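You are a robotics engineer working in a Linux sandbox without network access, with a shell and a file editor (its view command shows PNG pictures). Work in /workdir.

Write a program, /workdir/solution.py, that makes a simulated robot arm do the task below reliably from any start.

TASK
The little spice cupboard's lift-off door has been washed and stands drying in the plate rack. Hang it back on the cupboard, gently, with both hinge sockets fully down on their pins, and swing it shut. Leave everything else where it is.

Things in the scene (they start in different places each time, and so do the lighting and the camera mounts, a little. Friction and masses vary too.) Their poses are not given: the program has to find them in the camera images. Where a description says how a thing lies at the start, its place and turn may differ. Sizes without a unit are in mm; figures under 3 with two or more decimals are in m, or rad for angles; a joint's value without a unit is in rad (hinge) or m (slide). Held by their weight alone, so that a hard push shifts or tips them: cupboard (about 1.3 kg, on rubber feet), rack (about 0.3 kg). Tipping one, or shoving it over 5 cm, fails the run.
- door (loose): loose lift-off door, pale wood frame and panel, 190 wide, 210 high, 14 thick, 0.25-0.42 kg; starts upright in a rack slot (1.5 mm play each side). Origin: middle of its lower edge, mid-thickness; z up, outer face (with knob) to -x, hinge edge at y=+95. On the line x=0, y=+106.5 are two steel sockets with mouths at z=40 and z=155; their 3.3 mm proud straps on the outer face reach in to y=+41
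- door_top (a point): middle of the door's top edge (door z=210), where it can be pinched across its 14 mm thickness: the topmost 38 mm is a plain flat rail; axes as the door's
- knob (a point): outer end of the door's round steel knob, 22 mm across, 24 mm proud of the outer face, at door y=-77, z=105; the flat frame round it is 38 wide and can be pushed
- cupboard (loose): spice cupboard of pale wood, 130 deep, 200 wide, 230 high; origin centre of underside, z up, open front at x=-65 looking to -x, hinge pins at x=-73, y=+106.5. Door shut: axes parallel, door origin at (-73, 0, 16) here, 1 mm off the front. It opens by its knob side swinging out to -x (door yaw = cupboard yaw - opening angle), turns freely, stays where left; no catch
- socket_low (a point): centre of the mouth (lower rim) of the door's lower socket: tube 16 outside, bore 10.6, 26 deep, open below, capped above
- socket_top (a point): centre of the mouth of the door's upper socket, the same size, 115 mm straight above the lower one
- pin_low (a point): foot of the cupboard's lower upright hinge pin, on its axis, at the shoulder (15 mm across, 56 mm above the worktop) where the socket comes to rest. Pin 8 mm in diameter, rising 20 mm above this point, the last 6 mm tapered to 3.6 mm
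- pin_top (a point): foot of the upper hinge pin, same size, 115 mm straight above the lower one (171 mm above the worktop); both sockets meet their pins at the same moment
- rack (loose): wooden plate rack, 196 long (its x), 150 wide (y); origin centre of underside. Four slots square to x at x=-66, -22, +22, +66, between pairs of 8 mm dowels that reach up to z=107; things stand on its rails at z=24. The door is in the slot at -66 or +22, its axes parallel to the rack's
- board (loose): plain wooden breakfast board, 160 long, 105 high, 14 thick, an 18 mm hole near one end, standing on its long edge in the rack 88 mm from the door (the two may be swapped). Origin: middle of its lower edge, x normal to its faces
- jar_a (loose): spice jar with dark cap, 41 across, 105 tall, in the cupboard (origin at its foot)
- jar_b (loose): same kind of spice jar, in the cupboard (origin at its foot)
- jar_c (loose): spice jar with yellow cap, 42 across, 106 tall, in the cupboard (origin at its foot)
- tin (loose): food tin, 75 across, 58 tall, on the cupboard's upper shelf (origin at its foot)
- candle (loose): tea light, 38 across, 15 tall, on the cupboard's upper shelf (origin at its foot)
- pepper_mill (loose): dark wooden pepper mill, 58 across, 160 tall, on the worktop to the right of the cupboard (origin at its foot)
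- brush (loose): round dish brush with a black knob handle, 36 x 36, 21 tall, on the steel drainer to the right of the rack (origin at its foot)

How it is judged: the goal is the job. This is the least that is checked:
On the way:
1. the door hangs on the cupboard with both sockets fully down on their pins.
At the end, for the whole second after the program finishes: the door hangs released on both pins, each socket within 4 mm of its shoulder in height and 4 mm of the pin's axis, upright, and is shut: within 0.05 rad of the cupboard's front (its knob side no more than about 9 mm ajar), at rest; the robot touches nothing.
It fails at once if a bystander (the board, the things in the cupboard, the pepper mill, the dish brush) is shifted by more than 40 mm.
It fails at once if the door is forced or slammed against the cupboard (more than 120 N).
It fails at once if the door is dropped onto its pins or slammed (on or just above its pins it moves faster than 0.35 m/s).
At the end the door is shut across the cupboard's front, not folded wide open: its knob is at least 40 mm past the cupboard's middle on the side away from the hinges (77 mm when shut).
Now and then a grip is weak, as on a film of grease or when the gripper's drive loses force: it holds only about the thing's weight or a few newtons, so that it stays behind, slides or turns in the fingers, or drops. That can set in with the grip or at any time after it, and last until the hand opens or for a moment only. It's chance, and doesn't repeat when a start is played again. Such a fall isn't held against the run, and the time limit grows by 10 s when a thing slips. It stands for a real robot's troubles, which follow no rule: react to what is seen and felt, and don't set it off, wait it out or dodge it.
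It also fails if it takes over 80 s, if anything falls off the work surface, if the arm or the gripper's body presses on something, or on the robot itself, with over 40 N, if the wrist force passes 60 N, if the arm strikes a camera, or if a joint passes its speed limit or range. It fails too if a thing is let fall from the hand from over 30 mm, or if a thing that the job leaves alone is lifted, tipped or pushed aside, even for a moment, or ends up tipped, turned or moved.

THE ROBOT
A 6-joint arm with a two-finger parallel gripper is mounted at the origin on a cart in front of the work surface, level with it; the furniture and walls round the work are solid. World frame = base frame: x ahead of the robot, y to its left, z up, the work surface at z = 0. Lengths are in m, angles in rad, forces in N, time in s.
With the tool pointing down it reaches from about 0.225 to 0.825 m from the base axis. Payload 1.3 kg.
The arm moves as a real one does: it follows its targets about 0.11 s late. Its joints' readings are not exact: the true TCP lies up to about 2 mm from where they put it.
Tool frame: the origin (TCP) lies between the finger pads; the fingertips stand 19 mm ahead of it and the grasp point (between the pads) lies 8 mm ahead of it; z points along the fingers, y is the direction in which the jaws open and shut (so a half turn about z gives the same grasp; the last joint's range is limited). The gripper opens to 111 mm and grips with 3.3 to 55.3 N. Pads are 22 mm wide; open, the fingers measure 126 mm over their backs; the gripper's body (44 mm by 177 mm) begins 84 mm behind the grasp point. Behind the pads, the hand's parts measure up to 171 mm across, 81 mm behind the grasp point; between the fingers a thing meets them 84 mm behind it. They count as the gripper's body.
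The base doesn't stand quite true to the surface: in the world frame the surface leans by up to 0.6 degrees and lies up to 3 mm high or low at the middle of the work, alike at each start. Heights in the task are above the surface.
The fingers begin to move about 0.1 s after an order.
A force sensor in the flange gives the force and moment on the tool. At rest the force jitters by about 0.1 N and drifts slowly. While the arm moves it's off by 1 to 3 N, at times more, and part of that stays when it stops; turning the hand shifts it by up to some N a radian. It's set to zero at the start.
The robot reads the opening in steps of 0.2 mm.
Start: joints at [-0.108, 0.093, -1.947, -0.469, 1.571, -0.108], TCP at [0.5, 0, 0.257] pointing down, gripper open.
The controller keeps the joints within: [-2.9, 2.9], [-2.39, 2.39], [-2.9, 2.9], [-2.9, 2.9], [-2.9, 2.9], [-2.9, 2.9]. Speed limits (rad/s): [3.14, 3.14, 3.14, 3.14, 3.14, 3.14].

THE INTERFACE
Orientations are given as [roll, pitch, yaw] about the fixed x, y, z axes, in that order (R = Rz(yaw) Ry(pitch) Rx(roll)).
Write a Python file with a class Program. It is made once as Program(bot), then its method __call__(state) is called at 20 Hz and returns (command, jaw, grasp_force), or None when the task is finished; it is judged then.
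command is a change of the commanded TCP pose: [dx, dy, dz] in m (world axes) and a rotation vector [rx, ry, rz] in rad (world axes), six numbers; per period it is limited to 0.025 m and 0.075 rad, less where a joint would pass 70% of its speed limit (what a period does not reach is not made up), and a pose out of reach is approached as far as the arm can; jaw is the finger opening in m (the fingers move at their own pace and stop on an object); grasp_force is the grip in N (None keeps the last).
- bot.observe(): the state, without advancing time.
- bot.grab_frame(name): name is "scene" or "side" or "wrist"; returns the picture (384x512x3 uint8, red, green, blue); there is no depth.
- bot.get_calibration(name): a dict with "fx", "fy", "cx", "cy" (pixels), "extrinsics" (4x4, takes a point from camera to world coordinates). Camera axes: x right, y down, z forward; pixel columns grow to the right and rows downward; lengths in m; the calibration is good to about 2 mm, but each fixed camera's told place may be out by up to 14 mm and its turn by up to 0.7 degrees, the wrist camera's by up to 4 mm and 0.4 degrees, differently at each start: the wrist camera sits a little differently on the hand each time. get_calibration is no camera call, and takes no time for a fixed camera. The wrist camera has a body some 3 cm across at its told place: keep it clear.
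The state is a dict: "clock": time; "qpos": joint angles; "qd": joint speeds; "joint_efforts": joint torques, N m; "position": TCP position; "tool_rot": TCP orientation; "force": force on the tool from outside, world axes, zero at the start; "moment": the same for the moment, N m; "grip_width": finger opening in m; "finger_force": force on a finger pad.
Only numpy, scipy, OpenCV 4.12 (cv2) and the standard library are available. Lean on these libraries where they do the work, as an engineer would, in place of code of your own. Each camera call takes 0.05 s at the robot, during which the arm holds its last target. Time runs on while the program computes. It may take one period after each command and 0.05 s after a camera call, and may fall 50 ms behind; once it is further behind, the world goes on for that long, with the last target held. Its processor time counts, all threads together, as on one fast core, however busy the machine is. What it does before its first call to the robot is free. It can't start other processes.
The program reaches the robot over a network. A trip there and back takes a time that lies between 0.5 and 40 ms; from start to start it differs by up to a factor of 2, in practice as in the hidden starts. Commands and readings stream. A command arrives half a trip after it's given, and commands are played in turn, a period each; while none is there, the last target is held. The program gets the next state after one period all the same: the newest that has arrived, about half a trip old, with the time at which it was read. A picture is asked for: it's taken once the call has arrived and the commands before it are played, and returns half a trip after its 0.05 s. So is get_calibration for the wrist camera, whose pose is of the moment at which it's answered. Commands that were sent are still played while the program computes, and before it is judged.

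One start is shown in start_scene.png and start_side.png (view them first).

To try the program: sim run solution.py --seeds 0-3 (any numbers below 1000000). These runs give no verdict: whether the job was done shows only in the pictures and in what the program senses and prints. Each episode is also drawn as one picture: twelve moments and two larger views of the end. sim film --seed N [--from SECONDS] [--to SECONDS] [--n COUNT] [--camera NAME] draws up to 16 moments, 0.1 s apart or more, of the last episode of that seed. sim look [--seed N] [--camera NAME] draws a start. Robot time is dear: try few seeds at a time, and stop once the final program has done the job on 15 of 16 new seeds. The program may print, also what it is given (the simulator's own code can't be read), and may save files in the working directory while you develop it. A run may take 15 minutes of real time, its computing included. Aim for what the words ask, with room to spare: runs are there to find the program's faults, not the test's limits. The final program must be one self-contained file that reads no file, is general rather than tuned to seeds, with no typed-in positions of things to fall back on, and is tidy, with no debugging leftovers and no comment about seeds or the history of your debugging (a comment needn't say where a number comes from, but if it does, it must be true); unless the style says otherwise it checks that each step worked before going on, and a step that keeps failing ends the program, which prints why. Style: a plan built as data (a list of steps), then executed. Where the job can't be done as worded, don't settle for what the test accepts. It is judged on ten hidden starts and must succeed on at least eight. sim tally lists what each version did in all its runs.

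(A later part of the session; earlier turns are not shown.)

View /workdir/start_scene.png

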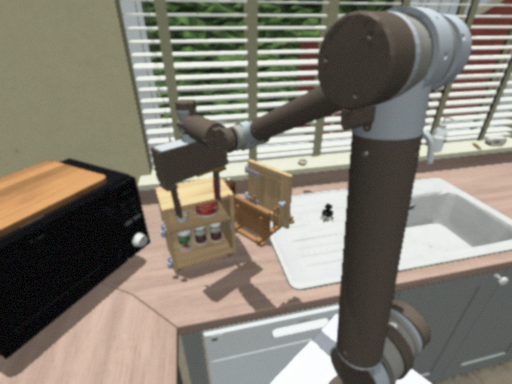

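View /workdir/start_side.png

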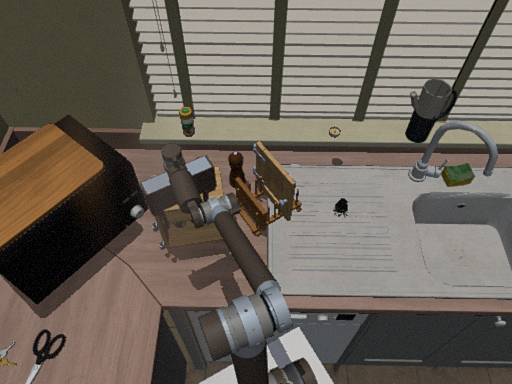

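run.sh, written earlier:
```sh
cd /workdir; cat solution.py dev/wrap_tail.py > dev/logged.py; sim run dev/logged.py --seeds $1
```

```bash
cd /workdir && wc -l solution.py && cat solution.py | sed -n 1,420p
```

```bash
cd /workdir && sed -n '420,$p' solution.py; cat dev/run.sh; cat dev/wrap_tail.py
```

```text
946 solution.py
"""Hang the spice cupboard's lift-off door on its pins and swing it shut.

Wire-frame models of the cupboard, the door and the finger pads are fitted to the edges in
wrist-camera pictures. The door is pinched at its top rail, lined up with the pins within a
single picture, lowered and pressed shut by feel. PLAN, at the end, lists the steps.
"""
from collections import Counter, deque, namedtuple
from itertools import chain

import cv2
import numpy as np
from scipy.ndimage import maximum_filter, uniform_filter1d
from scipy.spatial.transform import Rotation
from scipy.special import expit

cv2.setNumThreads(1)

MM = 1e-3
DEG = np.pi / 180
EDGE_RADIUS = 1.2 * MM  # rounding of the wooden edges

# ---------------------------------------------------------------- geometry


def pose(position=(0, 0, 0), turn=(0, 0, 0)):
    """4x4 pose from a position and a rotation vector."""
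    T = np.eye(4)
    T[:3, :3] = Rotation.from_rotvec(turn).as_matrix()
    T[:3, 3] = position
    return T


def shift(x=0.0, y=0.0, z=0.0):
    return pose((x, y, z))


def spin(angle):
    return pose(turn=(0, 0, angle))


def inv(T):
    return np.linalg.inv(T)


def apply(T, points):
    return np.asarray(points) @ T[:3, :3].T + T[:3, 3]


def rotvec(R):
    return Rotation.from_matrix(R[:3, :3]).as_rotvec()


def local_offset(A, B):
    """Position and rotation vector of pose B in the frame of pose A."""
    D = inv(A) @ B
    return np.r_[D[:3, 3], rotvec(D)]


def world_offset(A, B):
    """Move and turn, in world axes, that take pose A to pose B."""
    return np.r_[B[:3, 3] - A[:3, 3], rotvec(B[:3, :3] @ A[:3, :3].T)]


def displaced(T, offset):
    """Pose T moved and turned about its own origin, in world axes."""
    out = pose(T[:3, 3] + offset[:3], offset[3:])
    out[:3, :3] = out[:3, :3] @ T[:3, :3]
    return out


def yaw_of(T):
    return np.arctan2(T[1, 0], T[0, 0])


class Prism:
    """Convex prism along z, with sample points on its edges to look for in pictures."""

    def __init__(self, outline, z0, z1, material=None, where=None):
        outline = np.asarray(outline, float)
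        n = len(outline)
        low, high = (np.c_[outline, np.full(n, z)] for z in (z0, z1))
        sides = np.cross(np.roll(low, -1, 0) - low, (0, 0, 1))
        sides /= np.linalg.norm(sides, axis=1)[:, None]
        self.normals = np.vstack([sides, (0, 0, -1), (0, 0, 1)])
        self.offsets = np.r_[(sides * low).sum(1), -z0, z1]
        self.corners = np.vstack([low, high])
        self.material = material
        if material is None:
            return
        samples = []
        for i in range(n):
            j = (i + 1) % n
            for a, b, faces in ((high[i], high[j], (i, n + 1)), (low[i], low[j], (i, n)),
                                (low[j], high[j], (i, j))):
                length = np.linalg.norm(b - a)
                count = max(1, round(length / (4 * MM)))
                samples += [np.r_[a + (b - a) * (k + 0.5) / count, (b - a) / count, faces] for k in range(count)]
        samples = np.array(samples)
        if where is not None:
            samples = samples[where(*samples[:, :3].T)]
        self.points, self.strides = samples[:, :3], samples[:, 3:6]
        self.faces = samples[:, 6:].astype(int)

    def edges_seen_from(self, eye):
        """Points, strides and inward directions of the outline and of the top face's rim."""
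        normals = self.normals[self.faces]
        facing = np.einsum("nkj,nj->nk", normals, eye - self.points) > 0
        outline = facing[:, 0] != facing[:, 1]
        rim = facing.all(1) & (self.faces[:, 1] == len(self.normals) - 1) & (self.material == "wood")
        inward = -np.where((facing[:, 0] & outline)[:, None], normals[:, 1], normals[:, 0])
        points = self.points
        if self.material == "wood":
            # On a rounded edge the outline is where the line of sight grazes it, the rim halfway round.
            grazing = np.cross(self.strides, eye - points)
            grazing *= np.sign((grazing * normals.sum(1)).sum(1))[:, None]
            grazing = np.where(rim[:, None], 2 * normals[:, 0] + normals[:, 1], grazing)
            grazing /= np.linalg.norm(grazing, axis=1)[:, None] + 1e-12
            points = points + EDGE_RADIUS * (grazing - normals.sum(1))
        seen = outline | rim
        return points[seen], self.strides[seen], inward[seen], rim[seen]

    def hides(self, eye, points, margin):
        """Whether the prism, grown by the margin, lies between the eye and each point."""
        rate = (points - eye) @ self.normals.T
        at = (self.offsets + margin - self.normals @ eye) / np.where(rate == 0, 1e-12, rate)
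        enter = np.where(rate < 0, at, 0).max(1)
        leave = np.where(rate >= 0, at, 1).min(1)
        return enter < np.minimum(leave, 1)


def box(x, y, z, **kwargs):
    """Box from its extents in mm."""
    outline = [(x[0], y[0]), (x[1], y[0]), (x[1], y[1]), (x[0], y[1])]
    return Prism(np.array(outline) * MM, z[0] * MM, z[1] * MM, **kwargs)


def cylinder(x, y, radius, z, **kwargs):
    """Upright cylinder from sizes in mm."""
    a = np.arange(24) * 15 * DEG
    outline = np.c_[x + radius * np.cos(a), y + radius * np.sin(a)]
    return Prism(outline * MM, z[0] * MM, z[1] * MM, **kwargs)


CUPBOARD = [box((-65, 65), (-100, 100), (0, 230), material="wood", where=lambda x, y, z: z > 0.01)]
CUPBOARD += [cylinder(-73, 106.5, 7.5, (z - 16, z), material="steel",
                      where=lambda x, y, z: x < -0.069) for z in (56, 171)]

# The door's frame here has its origin at the middle of the top edge.
DOOR = [box((-7, 7), (-95, 95), (-210, 0), material="wood", where=lambda x, y, z: z > -0.209)]
DOOR += [cylinder(0, 106.5, 7.8, (z, z + 28), material="steel",
                  where=lambda x, y, z: y > 0.105) for z in (-170, -55)]
DOOR += [box((-10.3, -7), (41, 104), (z + 2, z + 26)) for z in (-170, -55)]
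DOOR += [box((-31, -7), (-88, -66), (-116, -94))]
SOCKETS = np.array([(0, 106.5, -170), (0, 106.5, -55)]) * MM


def hand_model(width):
    """Pads, fingers and body of the gripper in the tool frame."""
    half = width / 2 / MM
    parts = [box((-24, 24), (-90, 90), (-120, -74))]
    for side in (-1, 1):
        def span(a, b):
            return sorted((side * (half + a), side * (half + b)))
        parts.append(box((-11, 11), span(0, 7.5), (-19, 19), material="pad",
                         where=lambda x, y, z: (abs(y) < width / 2 + 1e-6) & (z > -0.017) & (x < 0.0105)))
        parts.append(box((-13, 13), span(2, 20), (-75, -25)))
    return parts


# ---------------------------------------------------------------- vision


class View:
    """A wrist picture, with the pose and opening of the hand that took it."""

    def __init__(self, image, calibration, tool, width):
        self.focal = np.array([calibration["fx"], calibration["fy"]])
        self.centre = np.array([calibration["cx"], calibration["cy"]])
        self.tool, self.hand = tool, hand_model(width)
        self.rgb = image.astype(np.float32)
        r, g, b = cv2.split(np.log(cv2.GaussianBlur(self.rgb, (3, 3), 0.6) + 4))
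        red, yellow = r - g, g - b
        self.material = {
            "wood": expit((yellow - 0.26) / 0.025) * expit((0.32 - red) / 0.015) * expit((g - 3.2) / 0.1),
            "steel": expit((0.11 - np.maximum(red, yellow)) / 0.02) * expit((g - 3.6) / 0.1),
            "pad": expit((red - yellow - 0.16) / 0.03) * expit((4.6 - g) / 0.1),
        }

    def project(self, points):
        return points[..., :2] / np.maximum(points[..., 2:], 1e-3) * self.focal + self.centre

    def in_frame(self, pixels, border=4):
        size = np.array(self.rgb.shape[1::-1])
        return ((pixels > border) & (pixels < size - 1 - border)).all(-1)

    def find_edges(self, pixels, normals, rim, material, reach):
        """Distance along each outward normal to the best edge of the material, and its quality."""
        across = np.arange(-reach - 3, reach + 3.25, 0.5)
        along = np.arange(-1, 2) * (1.0 if material == "steel" else 1.5)
        grid = (pixels[:, None, None] + across[:, None, None] * normals[:, None, None]
                + along[:, None] * (normals[:, ::-1] * (1, -1))[:, None, None])
        flat = grid.reshape(len(pixels), -1, 2).astype(np.float32)

        def profile(image):
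            values = cv2.remap(image, flat, None, cv2.INTER_LINEAR, borderMode=cv2.BORDER_REPLICATE)
            return values.reshape(*grid.shape[:3], -1).mean(2)

        rgb, made_of = profile(self.rgb), profile(self.material[material])[..., 0]
        slope = np.zeros_like(made_of)
        slope[:, 1:-1] = np.linalg.norm(rgb[:, 2:] - rgb[:, :-2], axis=2)
        light = rgb.mean(2)
        inner, outer, middle = np.s_[:, 3:-9], np.s_[:, 9:-3], np.s_[:, 6:-6]
        contrast = slope[middle] / (np.maximum(light[inner], light[outer]) + 20)
        darker = light[outer] < light[inner]
        beyond = np.maximum(1 - made_of[outer], 0.4 if material == "steel" else 0.5 * darker)
        beyond = np.where(rim[:, None], darker, beyond)
        quality = np.minimum(contrast, 0.25 + 0.1 * contrast) * made_of[inner] * beyond
        best = (quality * np.exp(-0.5 * (across[6:-6] / reach) ** 2)).argmax(1)
        rows = np.arange(len(pixels))
        window = best[:, None] + 6 + np.arange(-3, 4)
        weight = slope[rows[:, None], window] ** 2 + 1e-9
        return (weight * across[window]).sum(1) / weight.sum(1), quality[rows, best]


class Estimate:
    """A pose being fitted, tied to its first value by a spread (mm, degrees; its own axes)."""

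    def __init__(self, T, spread_mm, spread_deg):
        self.T, self.prior = T.copy(), T.copy()
        self.spread = np.r_[np.broadcast_to(spread_mm, 3) * MM, np.broadcast_to(spread_deg, 3) * DEG]


class Sighting:
    """A view and the things in it; each thing is (model, estimate, whether it moves with the hand)."""

    def __init__(self, view, mount, things):
        self.view, self.mount = view, mount
        self.arm = Estimate(view.tool, 1.0, 0.12)
        self.things = things + [(view.hand, None, True)]
        self.matches, self.expected = [], Counter()

    def links(self, estimate, in_hand):
        """Camera-from-model pose, and each estimate it depends on with its frame and sign."""
        T = inv(self.mount.T)
        links = [(self.mount, np.eye(4), -1)]
        if not in_hand:
            links.append((self.arm, T, -1))
            T = T @ inv(self.arm.T)
        if estimate is not None:
            T = T @ estimate.T
            links.append((estimate, T, 1))
        return T, links

    def match(self, reach):
        """Pair the visible edge points of the models with edges in the picture."""
        view = self.view
        frames = [self.links(estimate, in_hand)[0] for _, estimate, in_hand in self.things]
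        solids = [(solid, inv(T)) for (model, _, _), T in zip(self.things, frames) for solid in model]
        self.matches, self.expected = [], Counter()
        for (model, estimate, in_hand), T in zip(self.things, frames):
            for solid in (s for s in model if s.material):
                points, strides, inward, rim = solid.edges_seen_from(inv(T)[:3, 3])
                seen = apply(T, points)
                pixels = view.project(seen)
                keep = view.in_frame(pixels) & (seen[:, 2] > 0.03)
                for other, back in solids:
                    if other is not solid:
                        keep &= ~other.hides(back[:3, 3], apply(back, seen), 1.5 * MM)
                if not keep.any():
                    continue
                points, pixels, rim = points[keep], pixels[keep], rim[keep]
                along = view.project(apply(T, points + strides[keep])) - pixels
                inside = view.project(apply(T, points + MM * inward[keep])) - pixels
                length = np.linalg.norm(along, axis=1) + 1e-9
                normals = along[:, ::-1] * (1, -1) / length[:, None]
                normals *= np.where((normals * inside).sum(1) > 0, -1, 1)[:, None]
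                distance, quality = view.find_edges(pixels, normals, rim, solid.material, reach)
                good = quality > 0.04
                weights = np.minimum(length / 3, 1)
                self.expected[estimate] += weights.sum()
                edge = (pixels * normals).sum(1) + distance
                self.matches.append((estimate, in_hand, points[good], normals[good], edge[good], weights[good]))

    def residuals(self):
        """For each matched solid: its estimate, the pixel errors, their weights and their derivatives."""
        view = self.view
        for estimate, in_hand, points, normals, edge, weights in self.matches:
            T, links = self.links(estimate, in_hand)
            seen = apply(T, points)
            error = (view.project(seen) * normals).sum(1) - edge
            scaled = normals * view.focal / seen[:, 2:]
            gradient = np.c_[scaled, -(scaled * seen[:, :2]).sum(1) / seen[:, 2]]
            derivatives = []
            for link, frame, sign in links:
                g = gradient @ frame[:3, :3]
                derivatives.append((link, sign * np.c_[g, np.cross(apply(inv(frame), seen), g)]))
            yield estimate, error, weights, derivatives

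    def agreement(self, estimate):
        """Share of a thing's visible edges that were found where the estimate puts them."""
        found = sum(weights[abs(error) < 1.2].sum() for e, error, weights, _ in self.residuals() if e is estimate)
        return found / max(self.expected[estimate], 20)


def fit(sightings, free, reaches, fresh=None):
    """Adjust the free estimates so that the models' edges lie on the pictures' edges."""
    slot = {e: slice(6 * i, 6 * i + 6) for i, e in enumerate(free)}
    stiffness = np.concatenate([e.spread for e in free]) ** -2
    for reach in reaches:
        for sighting in fresh or sightings:
            sighting.match(reach)
        for scale in (reach / 2, reach / 3, reach / 4, reach / 5):
            hessian = np.diag(stiffness)
            slope = stiffness * np.concatenate([local_offset(e.prior, e.T) for e in free])
            for sighting in sightings:
                for _, error, weights, derivatives in sighting.residuals():
                    jacobian = np.zeros((len(error), len(slope)))
                    for link, block in derivatives:
                        if link in slot:
                            jacobian[:, slot[link]] = block
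                    weighted = jacobian.T * weights / (1 + (error / max(scale, 0.6)) ** 2)
                    hessian += weighted @ jacobian
                    slope += weighted @ error
            step = -np.linalg.solve(hessian, slope)
            for e in free:
                e.T = e.T @ pose(*step[slot[e]].reshape(2, 3))


def search(view, camera, wood, size, top, yaws, count):
    """Upright poses, best first, at which the wood mask shows a block of this footprint and height."""
    cell = 3 * MM
    x, y = camera[:2, 3]
    grid = np.stack(np.meshgrid(np.arange(x - 0.25, x + 0.42, cell), np.arange(y - 0.45, y + 0.4, cell)), -1)

    def wood_at(z):
        points = np.dstack([grid, np.full(grid.shape[:2], z)])
        return cv2.remap(wood, view.project(apply(inv(camera), points)).astype(np.float32), None, cv2.INTER_LINEAR)

    below = np.mean([wood_at(top - depth) for depth in (0.04, 0.09, 0.14, 0.19)], 0)
    columns = wood_at(top) * (0.3 + 0.7 * below ** 2)
    half = int(np.hypot(*size) / 2 / cell) + 5
    cells = np.stack(np.meshgrid(*[np.arange(-half, half + 1) * cell] * 2), -1)
    scores = []
    for yaw in yaws:
        beyond = (abs(cells @ spin(yaw)[:2, :2]) - np.array(size) / 2).max(-1)
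        inside, surround = beyond < 0, (beyond >= 0) & (beyond < 12 * MM)
        scores.append(cv2.filter2D(columns, -1, inside / inside.sum() - 0.7 * surround / surround.sum()))
    best, best_yaw = np.max(scores, 0), yaws[np.argmax(scores, 0)]
    peaks = np.argwhere(best == maximum_filter(best, 5))
    peaks = peaks[np.argsort(-best[tuple(peaks.T)])[:count]]
    return [shift(*grid[i, j], top) @ spin(best_yaw[i, j]) for i, j in peaks]


# ---------------------------------------------------------------- the arm

PERIOD = 0.05
DOWN = pose(turn=(np.pi, 0, 0))
START = shift(0.5, 0, 0.257) @ DOWN
FULLY_OPEN = 111 * MM


class StepFailed(Exception):
    pass


class Arm:
    """Motions as generators that yield one command a period."""

    def __init__(self, bot):
        self.bot = bot
        self.state = None
        self.target = START
        self.jaw, self.grip_force = FULLY_OPEN, 20.0
        self.forces = deque(maxlen=6)

    def update(self, state):
        self.state = state
        self.forces.append(np.array(state["force"]))

    @property
    def tool(self):
        return pose(self.state["position"], Rotation.from_euler("xyz", self.state["tool_rot"]).as_rotvec())

    @property
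    def force(self):
        return np.mean(self.forces, axis=0)

    def felt(self, rest, direction):
        """How much the force along a direction has risen above its value at rest."""
        return ((self.forces[-1] + self.forces[-2]) / 2 - rest) @ direction

    @property
    def width(self):
        return self.state["grip_width"]

    def command(self, target):
        step = world_offset(self.target, target)
        step /= max(1, np.linalg.norm(step[:3]) / 0.024, np.linalg.norm(step[3:]) / 0.07)
        self.target = displaced(self.target, step)
        return step, self.jaw, self.grip_force

    def wait(self, seconds):
        for _ in range(round(seconds / PERIOD)):
            yield self.command(self.target)

    def move(self, waypoints, speed=0.3, blend=0.35, until=None):
        """Follow the waypoints with rounded corners; returns True if `until` cut it short."""
        origin = self.target
        knots = np.array([world_offset(origin, T) for T in [origin] + waypoints])
        legs = np.linalg.norm(np.diff(knots, axis=0).reshape(-1, 2, 3), axis=2)
        speeds = np.broadcast_to(speed, len(legs))
        times = np.r_[0, np.cumsum(np.maximum(legs[:, 0] / speeds, legs[:, 1] / 0.9) + 1e-6)]
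        clock = np.arange(-blend / 2, times[-1] + blend / 2 + PERIOD, PERIOD)
        path = np.column_stack([np.interp(clock, times, column) for column in knots.T])
        path = uniform_filter1d(path, 2 * int(blend / 2 / PERIOD) + 1, axis=0, mode="nearest")
        for offset in path[1:]:
            if until is not None and until():
                return True
            yield self.command(displaced(origin, offset))
        return False
```

```text
        return False

    def stop_pressing(self, direction):
        """If the target leads the tool in this direction, take it back to the tool."""
        lead = max((self.target - self.tool)[:3, 3] @ direction, 0)
        yield self.command(shift(*-direction * lead) @ self.target)

    def settle(self, tolerance=0.15 * MM, limit=1.0):
        """Wait until the tool moves less than the tolerance in a period."""
        yield from self.wait(0.15)
        calm = 0
        for _ in range(round(limit / PERIOD)):
            before = self.tool
            yield self.command(self.target)
            drift = world_offset(before, self.tool) * (1, 1, 1, 0.25, 0.25, 0.25)
            calm = calm + 1 if np.linalg.norm(drift) < tolerance else 0
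            if calm == 2:
                return

    def set_jaw(self, opening, force):
        """Move the fingers and wait until they stop."""
        self.jaw, self.grip_force = opening, force
        yield from self.wait(0.25)
        for _ in range(30):
            before = self.width
            yield from self.wait(0.1)
            if abs(self.width - before) < 0.3 * MM:
                return

    def look(self):
        """A wrist picture, and the camera's told pose on the hand."""
        before = self.tool
        image = self.bot.grab_frame("wrist")
        calibration = self.bot.get_calibration("wrist")
        self.update(self.bot.observe())
        tool = displaced(before, world_offset(before, self.tool) / 2)
        return View(image, calibration, tool, self.width), inv(self.tool) @ calibration["extrinsics"]


# ---------------------------------------------------------------- the job

UP = np.array([0.0, 0.0, 1.0])
CUPBOARD_HEIGHT = 230 * MM
DOOR_HEIGHT = 210 * MM
DOOR_THICKNESS = 14 * MM
HINGE_REACH = 106.5 * MM
PIN_LENGTH = 20 * MM
RAIL_HEIGHT = 24 * MM
CARRY_HEIGHT = 170 * MM  # of the door's lower edge: above the rack, the board and the pepper mill
HANG_ANGLE = 27 * DEG
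SEATED = 3.5 * MM  # measured height of the sockets up to which they count as down
GRIP_FORCE = 50.0
AROUND_DOOR = 44 * MM
RUN_UP = 10 * MM  # a joint sticks when it reverses, so delicate moves get a run-up in their own direction

# How far the door may be from where it is expected: mm along and degrees about its own axes.
RACKED_DOOR = (30, 30, 3), (0.4, 1.0, 10)
HELD_DOOR = (0.4, 2, 2), (1.0, 0.5, 0.4)
LOOSE_DOOR = (6, 10, 0.7), (0.5, 2.0, 3)

# Tool x runs along the door to its hinge edge, so that the camera looks down on the sockets.
ALONG_DOOR = spin(90 * DEG) @ DOWN
GRIP = shift(z=-40 * MM) @ ALONG_DOOR
FINGERTIP = shift(11 * MM, 0, 19 * MM)  # leading edge of the shut fingers, in the tool frame


def tilted(angle):
    """Tool orientation with the fingers swung from straight down towards +x."""
    return pose(turn=(0, -angle, 0)) @ DOWN


def raised(T, height):
    return shift(z=height) @ T


def on_pins(opening, lift=0.0):
    """The door's pose in the cupboard's frame, with its sockets on the pins' axis."""
    hinge = shift(-73 * MM, HINGE_REACH, 16 * MM + DOOR_HEIGHT + lift)
    return hinge @ spin(-opening) @ shift(y=-HINGE_REACH)


def hanging(opening, sag=1.2 * DEG, pivot=SOCKETS.mean(0)):
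    """Like on_pins, with the knob side sagging; by default as far as the sockets' play allows."""
    return on_pins(opening) @ pose(pivot, (sag, 0, 0)) @ pose(-pivot)


def socket_errors(door):
    """For a door pose in the cupboard's frame: the worse socket's distance from the axis, and its height."""
    miss = apply(door, SOCKETS) - apply(on_pins(0), SOCKETS)
    return np.linalg.norm(miss[:, :2], axis=1).max(), miss[:, 2].mean()


# Poses in the cupboard's frame: the door waiting in front of the pins, and the tool looking at the front.
STAGE = shift(x=-28 * MM) @ on_pins(HANG_ANGLE, 14 * MM)
OVERVIEW = shift(-0.13, 0.0, 0.31) @ tilted(28 * DEG)
# The tool looking along the door, in the door's frame.
DOOR_VIEW = shift(-0.045, -0.02, 0.11) @ spin(90 * DEG) @ tilted(10 * DEG)
# The tool taking in the whole work area, in the world frame.
SURVEY = shift(0.40, -0.12, 0.50) @ spin(-28 * DEG) @ tilted(19 * DEG)


def require(condition, complaint):
    if not condition:
        raise StepFailed(complaint)


class Job:
    """The steps of the job, the ways back from a failed step, and what is known so far."""

    def __init__(self, arm):
        self.arm = arm
        self.surveys = 0
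        self.mount = self.cupboard = self.door = None  # estimates; the door's while it stands
        self.bundle, self.unknowns = [], []  # sightings and estimates that are fitted together
        self.last = None  # the latest sighting
        self.gripped = self.held = None  # the door in the tool frame, when gripped and now
        self.unloaded = self.hanging_free = None  # force readings before the lift and in front of the pins
        self.weight = None
        self.opening = HANG_ANGLE

    # Seeing, feeling and checking

    def sight(self, door, in_hand=False, view=None):
        things = [(CUPBOARD, self.cupboard, False), (DOOR, door, in_hand)]
        self.last = Sighting(view or self.arm.look()[0], self.mount, things)
        return self.last

    def measure(self, view=None):
        """Add a picture of the standing door and the cupboard to the bundle, and refit."""
        sighting = self.sight(self.door, view=view)
        self.bundle.append(sighting)
        free = self.unknowns + [s.arm for s in self.bundle]
        fit(self.bundle, free, (8, 5, 3), fresh=[sighting])
        fit(self.bundle, free, (3,))
        return sighting

    def find_door(self, guesses, spread, in_hand=False, view=None):
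        """Measure the door against the cupboard in one picture; returns its pose and the agreement."""
        view = view or self.arm.look()[0]
        results = []
        for guess in guesses:
            door = Estimate(guess, *spread)
            sighting = self.sight(door, in_hand, view)
            fit([sighting], [sighting.arm, door], (10, 6, 3, 3))
            results.append((sighting.agreement(door), door.T, sighting))
            if results[-1][0] > 0.85:
                break
        agreement, T, self.last = max(results, key=lambda result: result[0])
        return T, agreement

    def search_door(self, view, heights, yaws):
        """Guesses for a door that stands anywhere in the picture."""
        camera, floor = view.tool @ self.mount.T, self.cupboard.T[2, 3]
        outline = view.project(apply(inv(camera) @ self.cupboard.T, CUPBOARD[0].corners))
        wood = view.material["wood"].copy()
        hull = cv2.convexHull(np.int32(outline))
        cv2.fillConvexPoly(wood, hull, 0)
        cv2.polylines(wood, [hull], True, 0, 5)
        tops = [floor + height + DOOR_HEIGHT for height in heights]
        return [guess for top in tops for guess in search(view, camera, wood, (DOOR_THICKNESS, 0.19), top, yaws, 3)]

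    def tool_for(self, T):
        """The reading at which the tool really is at T, going by the latest picture."""
        return displaced(T, world_offset(self.last.arm.T, self.last.view.tool))

    def held_door(self):
        """The held door's pose in the cupboard's frame, in the latest picture."""
        return inv(self.cupboard.T) @ self.last.arm.T @ self.held

    def door_lost(self):
        return self.arm.width < DOOR_THICKNESS / 2

    def grip_weak(self):
        return self.arm.state["finger_force"] < GRIP_FORCE / 2

    def check_grip(self):
        """Measure the door in the fingers; fail if it has slid or turned since it was gripped."""
        require(not self.door_lost(), "the door has left the fingers")
        require(not self.grip_weak(), "the grip has gone weak")
        held, agreement = self.find_door([self.held], HELD_DOOR, in_hand=True)
        slip = local_offset(self.gripped, held)
        require(agreement > 0.5 and np.linalg.norm(slip[:3]) < 3.5 * MM and abs(slip[3]) < 1.5 * DEG,
                "the door has slipped in the fingers")
        self.held = held

    def look_at_hung_door(self):
        """Check that the free door hangs down on both pins, and measure how far it is open."""
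        arm = self.arm
        arm.jaw = 0.0
        yield from arm.move([self.cupboard.T @ OVERVIEW])
        yield from arm.settle(0.3 * MM)
        openings = [max(self.opening + change, 0) for change in (0, 0.06, -0.06, 0.13, -0.13, 0.2, -0.2)]
        door, agreement = self.find_door([self.cupboard.T @ hanging(a) for a in openings],
                                         ((5, 3, 3), (0.7, 0.7, 4)))
        require(agreement > 0.45, "the door is not seen on the cupboard")
        door = inv(self.cupboard.T) @ door
        self.opening = -yaw_of(door)
        off_axis, height = socket_errors(door)
        require(off_axis < 5.5 * MM and abs(height) < 4 * MM, "the door does not hang down on its pins")

    def move_door(self, waypoints, speeds, blend, calm, near_pins=False):
        """Move with the door in hand and come to rest; fail at once if it goes astray."""
        arm = self.arm
        for command in chain(arm.move(waypoints, speeds, blend), arm.settle(calm)):
            yield command
            require(not self.door_lost(), "the door has left the fingers")
            if near_pins:
                require(not self.grip_weak(), "the grip has gone weak")
                require(np.linalg.norm(arm.felt(self.hanging_free, np.eye(3)[:, :2])) < 3.5,
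                        "the door has run into something")

    # Steps

    def survey(self):
        """Find the cupboard and the door from above."""
        arm = self.arm
        arm.jaw = FULLY_OPEN
        viewpoint = shift(0.02, (-1) ** self.surveys * 0.06) @ SURVEY if self.surveys else SURVEY
        self.surveys += 1
        yield from arm.move([raised(arm.target, 0.06), viewpoint])
        yield from arm.settle(0.3 * MM)
        view, told = arm.look()
        top, = search(view, view.tool @ told, view.material["wood"], (0.13, 0.2), CUPBOARD_HEIGHT,
                      np.arange(-80, 50, 3) * DEG, 1)
        self.mount = Estimate(told, 2.5, 0.25)
        self.cupboard = Estimate(raised(top, -CUPBOARD_HEIGHT), (30, 30, 2.5), (0.4, 0.4, 10))
        sighting = Sighting(view, self.mount, [(CUPBOARD, self.cupboard, False)])
        fit([sighting], [self.mount, self.cupboard], (16, 12, 8, 5, 3))
        require(sighting.agreement(self.cupboard) > 0.7, "the cupboard is not found")

        # The door stands with its hinge edge pointing away from the robot.
        guesses = self.search_door(view, [RAIL_HEIGHT], np.arange(-170, -40, 2) * DEG)
        door, agreement = self.find_door(guesses, RACKED_DOOR, view=view)
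        require(agreement > 0.55, "the door is not found")
        self.door = Estimate(door, *RACKED_DOOR)
        self.bundle, self.unknowns = [], [self.mount, self.cupboard, self.door]
        self.measure(view)

    def measure_cupboard(self):
        yield from self.arm.move([self.cupboard.T @ shift(y=0.03, z=0.02) @ OVERVIEW])
        yield from self.arm.settle()
        require(self.measure().agreement(self.cupboard) > 0.6, "the cupboard is not seen clearly")

    def measure_door(self):
        yield from self.arm.move([self.door.T @ DOOR_VIEW])
        yield from self.arm.settle()
        require(self.measure().agreement(self.door) > 0.6, "the door is not seen clearly")

    def grip(self):
        """Straddle the middle of the top rail, centre on it and close."""
        arm = self.arm
        arm.jaw = AROUND_DOOR
        yield from arm.move([raised(self.door.T @ GRIP, 0.07)], 0.2)
        yield from arm.settle()
        require(self.measure().agreement(self.door) > 0.5, "the door is not below the fingers")
        rest, grip = arm.force, self.tool_for(self.door.T @ GRIP)
        bumped = yield from arm.move([raised(grip, -RUN_UP if self.door_in_rack() else 0)], 0.12,
                                     until=lambda: arm.felt(rest, UP) > 6)
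        require(not bumped, "the fingers met something on the way down")
        yield from arm.move([grip], 0.06, 0.15)
        yield from arm.settle()
        door, agreement = self.find_door([self.door.T], ((2, 2, 1), (0.2, 0.3, 0.3)))
        require(agreement > 0.5, "the door is not between the fingers")
        yield from arm.move([self.tool_for(door @ GRIP)], 0.05, 0.15)
        yield from arm.wait(0.2)
        self.unloaded = arm.force
        yield from arm.set_jaw(0.0, GRIP_FORCE)
        require(abs(arm.width - DOOR_THICKNESS) < 3 * MM, "the fingers did not close on the door")
        self.held, agreement = self.find_door([inv(GRIP)], HELD_DOOR, in_hand=True)
        require(agreement > 0.5, "the door is not seen in the fingers")
        self.gripped = self.held

    def door_in_rack(self):
        return self.door.T[2, 3] - self.cupboard.T[2, 3] > DOOR_HEIGHT + RAIL_HEIGHT / 2

    def lift(self):
        """Take the door's weight and see that it comes along."""
        arm = self.arm
        yield from arm.move([shift(*self.door.T[:3, 2] * 0.02) @ arm.target], 0.06, 0.25)
        yield from arm.settle(0.5 * MM)
        self.weight = np.clip(-arm.felt(self.unloaded, UP), 2.4, 4.2)
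        self.check_grip()

    def carry(self):
        """Take the door up, round the cupboard's front corner and down in front of the pins."""
        arm, cupboard = self.arm, self.cupboard.T
        start = self.held_door()
        socket = apply(start, (0, HINGE_REACH, 0))
        over_pins = max(PIN_LENGTH + 6 * MM - socket_errors(start)[1], 0)
        route, speeds = [raised(start, over_pins), raised(STAGE, 12 * MM), STAGE], 0.08
        if np.linalg.norm((start - STAGE)[:2, 3]) > 0.06:
            height = CARRY_HEIGHT + DOOR_HEIGHT
            corner = (shift(min(socket[0], -0.115), max(socket[1], -0.14), height)
                      @ spin((yaw_of(start) - HANG_ANGLE) / 2) @ shift(y=-HINGE_REACH))
            route = [raised(start, height - start[2, 3]), corner,
                     shift(-0.012, -0.02, height - STAGE[2, 3]) @ STAGE, STAGE]
            speeds = [0.18, 0.35, 0.35, 0.25]
        yield from self.move_door([cupboard @ T @ inv(self.held) for T in route], speeds, 0.35, 0.5 * MM)
        self.check_grip()

    def align(self):
        """Bring both sockets just above the tips of their pins."""
        arm = self.arm
        lift = PIN_LENGTH + 4 * MM
        goal = self.cupboard.T @ on_pins(HANG_ANGLE, lift)
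        self.hanging_free = arm.force
        rise = lift + 3 * MM - socket_errors(self.held_door())[1]
        target = self.tool_for(goal @ inv(self.held))
        approach = [raised(arm.target, rise), raised(target, 3 * MM)]
        for attempt in range(5):
            yield from self.move_door(approach + [raised(target, RUN_UP), target], 0.05, 0.15, 0.15 * MM, True)
            self.check_grip()
            require(self.last.agreement(self.cupboard) > 0.4, "the cupboard is not seen clearly")
            if socket_errors(self.held_door())[0] < (1.2 + 0.3 * attempt) * MM:
                return
            approach = []
            target = displaced(target, 0.8 * world_offset(self.last.arm.T, goal @ inv(self.held)))
        raise StepFailed("the sockets do not come over the pins")

    def lower(self):
        """Lower the door until the shoulders carry it."""
        arm = self.arm
        up = self.cupboard.T[:3, 2]
        drop = socket_errors(self.held_door())[1]
        top, rest = arm.tool, arm.force

        def to_go():
            return drop - (top - arm.tool)[:3, 3] @ up

        def down(distance):
            return shift(*-up * distance) @ arm.target

        jammed = yield from arm.move([down(drop - 4 * MM)], 0.025, 0.15, until=lambda: arm.felt(rest, up) > 5)
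        if not jammed:
            # A light grip lets the door take up the sockets' play as the shoulders take its weight.
            arm.grip_force = 10.0
            yield from arm.move([down(11 * MM)], 0.006, 0.05,
                                until=lambda: arm.felt(rest, up) > (0.8 * self.weight if to_go() < 1 * MM else 5))
        yield from arm.stop_pressing(-up)
        height = self.locate_on_pins()
        require(height is not None and height < SEATED, "the sockets did not go down on the pins")

    def locate_on_pins(self):
        """Measure the door supposing it is on the pins; returns its height there, or None if it is not."""
        guesses = [self.cupboard.T @ on_pins(HANG_ANGLE, lift * MM) for lift in (0, 7, 14, 21)]
        door, agreement = self.find_door(guesses, ((2, 2, 4), (1.0, 0.7, 1.0)))
        off_axis, height = socket_errors(inv(self.cupboard.T) @ door)
        if agreement < 0.5 or off_axis > 5.5 * MM:
            return None
        self.held = inv(self.last.arm.T) @ door
        return height

    def release(self):
        yield from self.arm.set_jaw(AROUND_DOOR - 8 * MM, 20.0)
        yield from self.arm.move([raised(self.arm.target, 0.085)], 0.15)
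        self.opening = HANG_ANGLE

    def shut(self):
        """Push the knob-side stile with the fingertips until the door is felt against the cupboard."""
        arm = self.arm
        inward = self.cupboard.T[:3, 0]

        def pusher(opening, gap=0.0):
            spot = on_pins(opening) @ shift(-DOOR_THICKNESS / 2 - gap, -76 * MM, -50 * MM)
            return self.tool_for(self.cupboard.T @ spot @ tilted(30 * DEG) @ inv(FINGERTIP))

        opening = max(self.opening, 0.04)
        behind = pusher(opening, 15 * MM)
        yield from arm.move([raised(behind, 0.075), behind], (0.3, 0.15))
        rest = arm.force
        yield from arm.move([pusher(a) for a in np.linspace(opening, 0.04, 8)], 0.05,
                            until=lambda: arm.felt(rest, -inward) > 4.5)
        yield from arm.wait(0.4)
        # Without a light press the sockets roll back on their pins and the door reopens a little.
        rest = arm.force
        pressed = yield from arm.move([pusher(0, -9 * MM)], 0.006, 0.15,
                                      until=lambda: arm.felt(rest, -inward) > 1.2)
        yield from arm.stop_pressing(inward)
        yield from arm.wait(0.2)
        clear = pusher(0, 22 * MM)
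        yield from arm.move([clear, raised(clear, 0.08)], (0.04, 0.2), 0.25)
        self.opening = 0.0
        yield from self.look_at_hung_door()
        require(self.opening < 0.02, "the door is still ajar" if pressed else "the door was not felt to shut")

    # Ways back from a failed step; one may return the name of the step to go on with.

    def restart_door(self, door, agreement):
        """Start new estimates from the latest picture; the cupboard may have been nudged."""
        require(agreement > 0.55, "the door does not stand where it can be gripped")
        self.door = Estimate(door, *LOOSE_DOOR)
        self.cupboard = Estimate(self.cupboard.T, (2, 2, 0.2), (0.05, 0.05, 1.5))
        self.bundle, self.unknowns = [], [self.cupboard, self.door]
        self.measure(self.last.view)

    def let_go(self):
        """Open the hand round the standing door, rise, and find the door afresh."""
        arm = self.arm
        yield from arm.stop_pressing(-UP)
        yield from arm.set_jaw(AROUND_DOOR, 20.0)
        yield from arm.move([raised(self.door.T @ GRIP, 0.07)], 0.15)
        yield from arm.settle()
        guesses = [self.door.T @ shift(x * MM, y * MM) for y in (0, 12, -12, 25, -25) for x in (0, 7, -7)]
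        door, agreement = self.find_door(guesses, LOOSE_DOOR)
        if agreement < 0.7:
            return (yield from self.look_for_door())
        self.restart_door(door, agreement)

    def look_for_door(self):
        """Find a door that has left the fingers but still stands, in the rack or on the worktop."""
        arm = self.arm
        last_seen = arm.tool @ inv(GRIP)
        yaw = yaw_of(last_seen)
        viewpoint = shift(*last_seen[:2, 3], 0.40) @ spin(yaw + 90 * DEG) @ shift(x=-0.04) @ tilted(12 * DEG)
        yield from arm.stop_pressing(-UP)
        yield from arm.move([raised(arm.target, 0.04)], 0.15, 0.15)
        arm.jaw = FULLY_OPEN
        yield from arm.move([viewpoint])
        yield from arm.settle()
        view, _ = arm.look()
        guesses = self.search_door(view, [0, RAIL_HEIGHT], yaw + np.arange(-40, 41, 2) * DEG)
        self.restart_door(*self.find_door(guesses, LOOSE_DOOR, view=view))
        return "measure the door"

    def put_down(self):
        """Stand the door at its estimate's place, whatever its pose in the fingers, and let go."""
        arm = self.arm
        if self.door_lost():
            return (yield from self.look_for_door())
        rest = arm.force
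        yield from arm.move([raised(self.door.T @ GRIP, -2 * MM)], 0.04, 0.15, until=lambda: arm.felt(rest, UP) > 3)
        yield from arm.stop_pressing(-UP)
        yield from arm.set_jaw(DOOR_THICKNESS + 3 * MM, 20.0)
        return (yield from self.let_go())

    def put_on_worktop(self):
        """Stand the door in front of the cupboard, to grip it afresh."""
        if not self.door_lost():
            self.door = Estimate(self.cupboard.T @ raised(STAGE, DOOR_HEIGHT - STAGE[2, 3]), *LOOSE_DOOR)
        return (yield from self.put_down())

    def recover_at_pins(self):
        """Carry on if the door has found its pins; otherwise take it away from them and grip it afresh."""
        arm = self.arm
        inward = self.cupboard.T[:3, 0]
        arm.grip_force = GRIP_FORCE
        yield from arm.stop_pressing(inward)
        yield from arm.wait(0.1 if self.door_lost() else 0.4)
        if self.door_lost():
            return (yield from self.look_for_door())
        height = self.locate_on_pins()
        if height is not None and height < PIN_LENGTH - 2 * MM:
            return "release" if height < SEATED else "lower"
        start, clear = arm.target, self.cupboard.T @ raised(STAGE, 12 * MM) @ GRIP
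        yield from arm.move([raised(start, max((clear - start)[2, 3], 0))], 0.04, 0.15)
        caught = yield from arm.move([clear], 0.03, 0.15, until=lambda: arm.felt(self.hanging_free, inward) > 3)
        if caught:
            yield from arm.move([start], 0.04, 0.15)
            yield from arm.settle()
            return "lower"
        return (yield from self.put_on_worktop())

    def find_half_hung_door(self):
        """Measure a door that has caught only one pin, to lift it off and hang it again."""
        arm = self.arm
        require(self.opening > 15 * DEG, "there is no room for a finger behind the door")
        arm.jaw = FULLY_OPEN
        yield from arm.move([self.cupboard.T @ on_pins(self.opening) @ DOOR_VIEW])
        yield from arm.settle()
        guesses = [raised(self.cupboard.T @ hanging(self.opening, sag * DEG, socket), lift * MM)
                   for lift in (0, 12) for sag in (4.5, 8, 1.2) for socket in SOCKETS]
        self.restart_door(*self.find_door(guesses, ((5, 5, 5), (2, 2, 3))))


# When an action fails, its way back (if any) is run and the plan resumes at the named step.
Step = namedtuple("Step", "name action way_back resume")

PLAN = [
    Step("survey", Job.survey, None, "survey"),
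    Step("measure the cupboard", Job.measure_cupboard, None, "survey"),
    Step("measure the door", Job.measure_door, None, "survey"),
    Step("grip", Job.grip, Job.let_go, "grip"),
    Step("lift", Job.lift, Job.put_down, "grip"),
    Step("carry", Job.carry, Job.put_on_worktop, "grip"),
    Step("align", Job.align, Job.recover_at_pins, "grip"),
    Step("lower", Job.lower, Job.recover_at_pins, "grip"),
    Step("release", Job.release, None, "release"),
    Step("check the hinges", Job.look_at_hung_door, Job.find_half_hung_door, "grip"),
    Step("shut", Job.shut, None, "shut"),
]
MAX_FAILURES = 4  # of one step


class Program:
    def __init__(self, bot):
        self.arm = Arm(bot)
        self.job = Job(self.arm)
        self.commands = self.execute()

    def __call__(self, state):
        self.arm.update(state)
        return next(self.commands, None)

    def report(self, text):
        print(f"{self.arm.state['clock']:5.1f} s  {text}")

    def execute(self):
        names = [step.name for step in PLAN]
        failures = Counter()
        index = 0
        while index < len(PLAN):
            step = PLAN[index]
            try:
                yield from step.action(self.job)
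                index += 1
                continue
            except StepFailed as reason:
                self.report(f"'{step.name}' failed: {reason}")
            failures[step.name] += 1
            try:
                resume = (yield from step.way_back(self.job)) if step.way_back else None
                require(failures[step.name] < MAX_FAILURES, f"'{step.name}' keeps failing")
            except StepFailed as reason:
                self.report(f"giving up: {reason}")
                return
            index = names.index(resume or step.resume)
        self.report(f"done: the door hangs on its pins, {self.job.opening:.3f} rad from shut")
cd /workdir; cat solution.py dev/wrap_tail.py > dev/logged.py; sim run dev/logged.py --seeds $1


# ---- development logging
import pickle, time, builtins
np.set_printoptions(precision=2, suppress=True, linewidth=200)
_LOG=dict(states=[],views=[],sight=[])
_K=np.r_[[1000]*3,[57.3]*3]
_fit=fit
def fit(sightings, free, reaches, **k):
    _fit(sightings, free, reaches, **k)
    s=sightings[-1]
    rec=dict(t=_P.arm.state['clock'],img=s.view.rgb.astype(np.uint8),pts=[],tool=s.view.tool,arm=s.arm.T,mount=s.mount.T,
             things=[(e.T,e.prior,ih) for _,e,ih in s.things if e is not None],w=_P.arm.width,K=(s.view.focal,s.view.centre),
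             agree=[s.agreement(e) for _,e,_ in s.things])
    for (e,ih,pts,n,edge,_w),(_,err,_,_) in zip(s.matches,s.residuals()):
        rec['pts'].append((s.view.project(apply(s.links(e,ih)[0],pts)),n,err))
    if _LOG['sight'] and _LOG['sight'][-1][0]==id(s): _LOG['sight'].pop()
    _LOG['sight'].append((id(s),rec)); _KEEP.append(s)
_KEEP=[]
_Program=Program
class Program(_Program):
    def __init__(s,bot):
        global _P; _P=s
        super().__init__(bot)
    def __call__(s,st):
        r=None
        try:
            r=super().__call__(st)
            _LOG['states'].append((st,s.arm.target,s.arm.jaw))
        finally:
            if r is None:
                n=f'/workdir/dev/logs/{time.time_ns()%10**13//10**6}.pkl'; print('log',n,'end',st['clock'])
                pickle.dump(_LOG,open(n,'wb'))
        return r
_se=socket_errors
def socket_errors(door,lift=0.0):
    r=_se(door); _LOG.setdefault('se',[]).append((round(_P.arm.state['clock'],1),round(r[0]*1000,1),round(r[1]*1000,1))); return r
def _w(st):
    def f(job):
        _LOG.setdefault('steps',[]).append((st.name,round(job.arm.state['clock'],1)))
        return (yield from st.action(job))
    return st._replace(action=f)
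PLAN=[_w(s) for s in PLAN]
_rep=_Program.report
def _r(s,t):
    _rep(s,t)
    if t.startswith(('done','giving')):
        print(' '.join(f'{n.split()[-1]}@{t}' for n,t in _LOG['steps']))
        print('sockets',' '.join(f'{a}:({b},{c})' for a,b,c in dict.fromkeys(_LOG.get('se',[]))),'W',s.job.weight)
        print('agree',' '.join('%d/%d'%(r['agree'][0]*100,r['agree'][-2]*100) for _,r in _LOG['sight']))
_Program.report=_r
```

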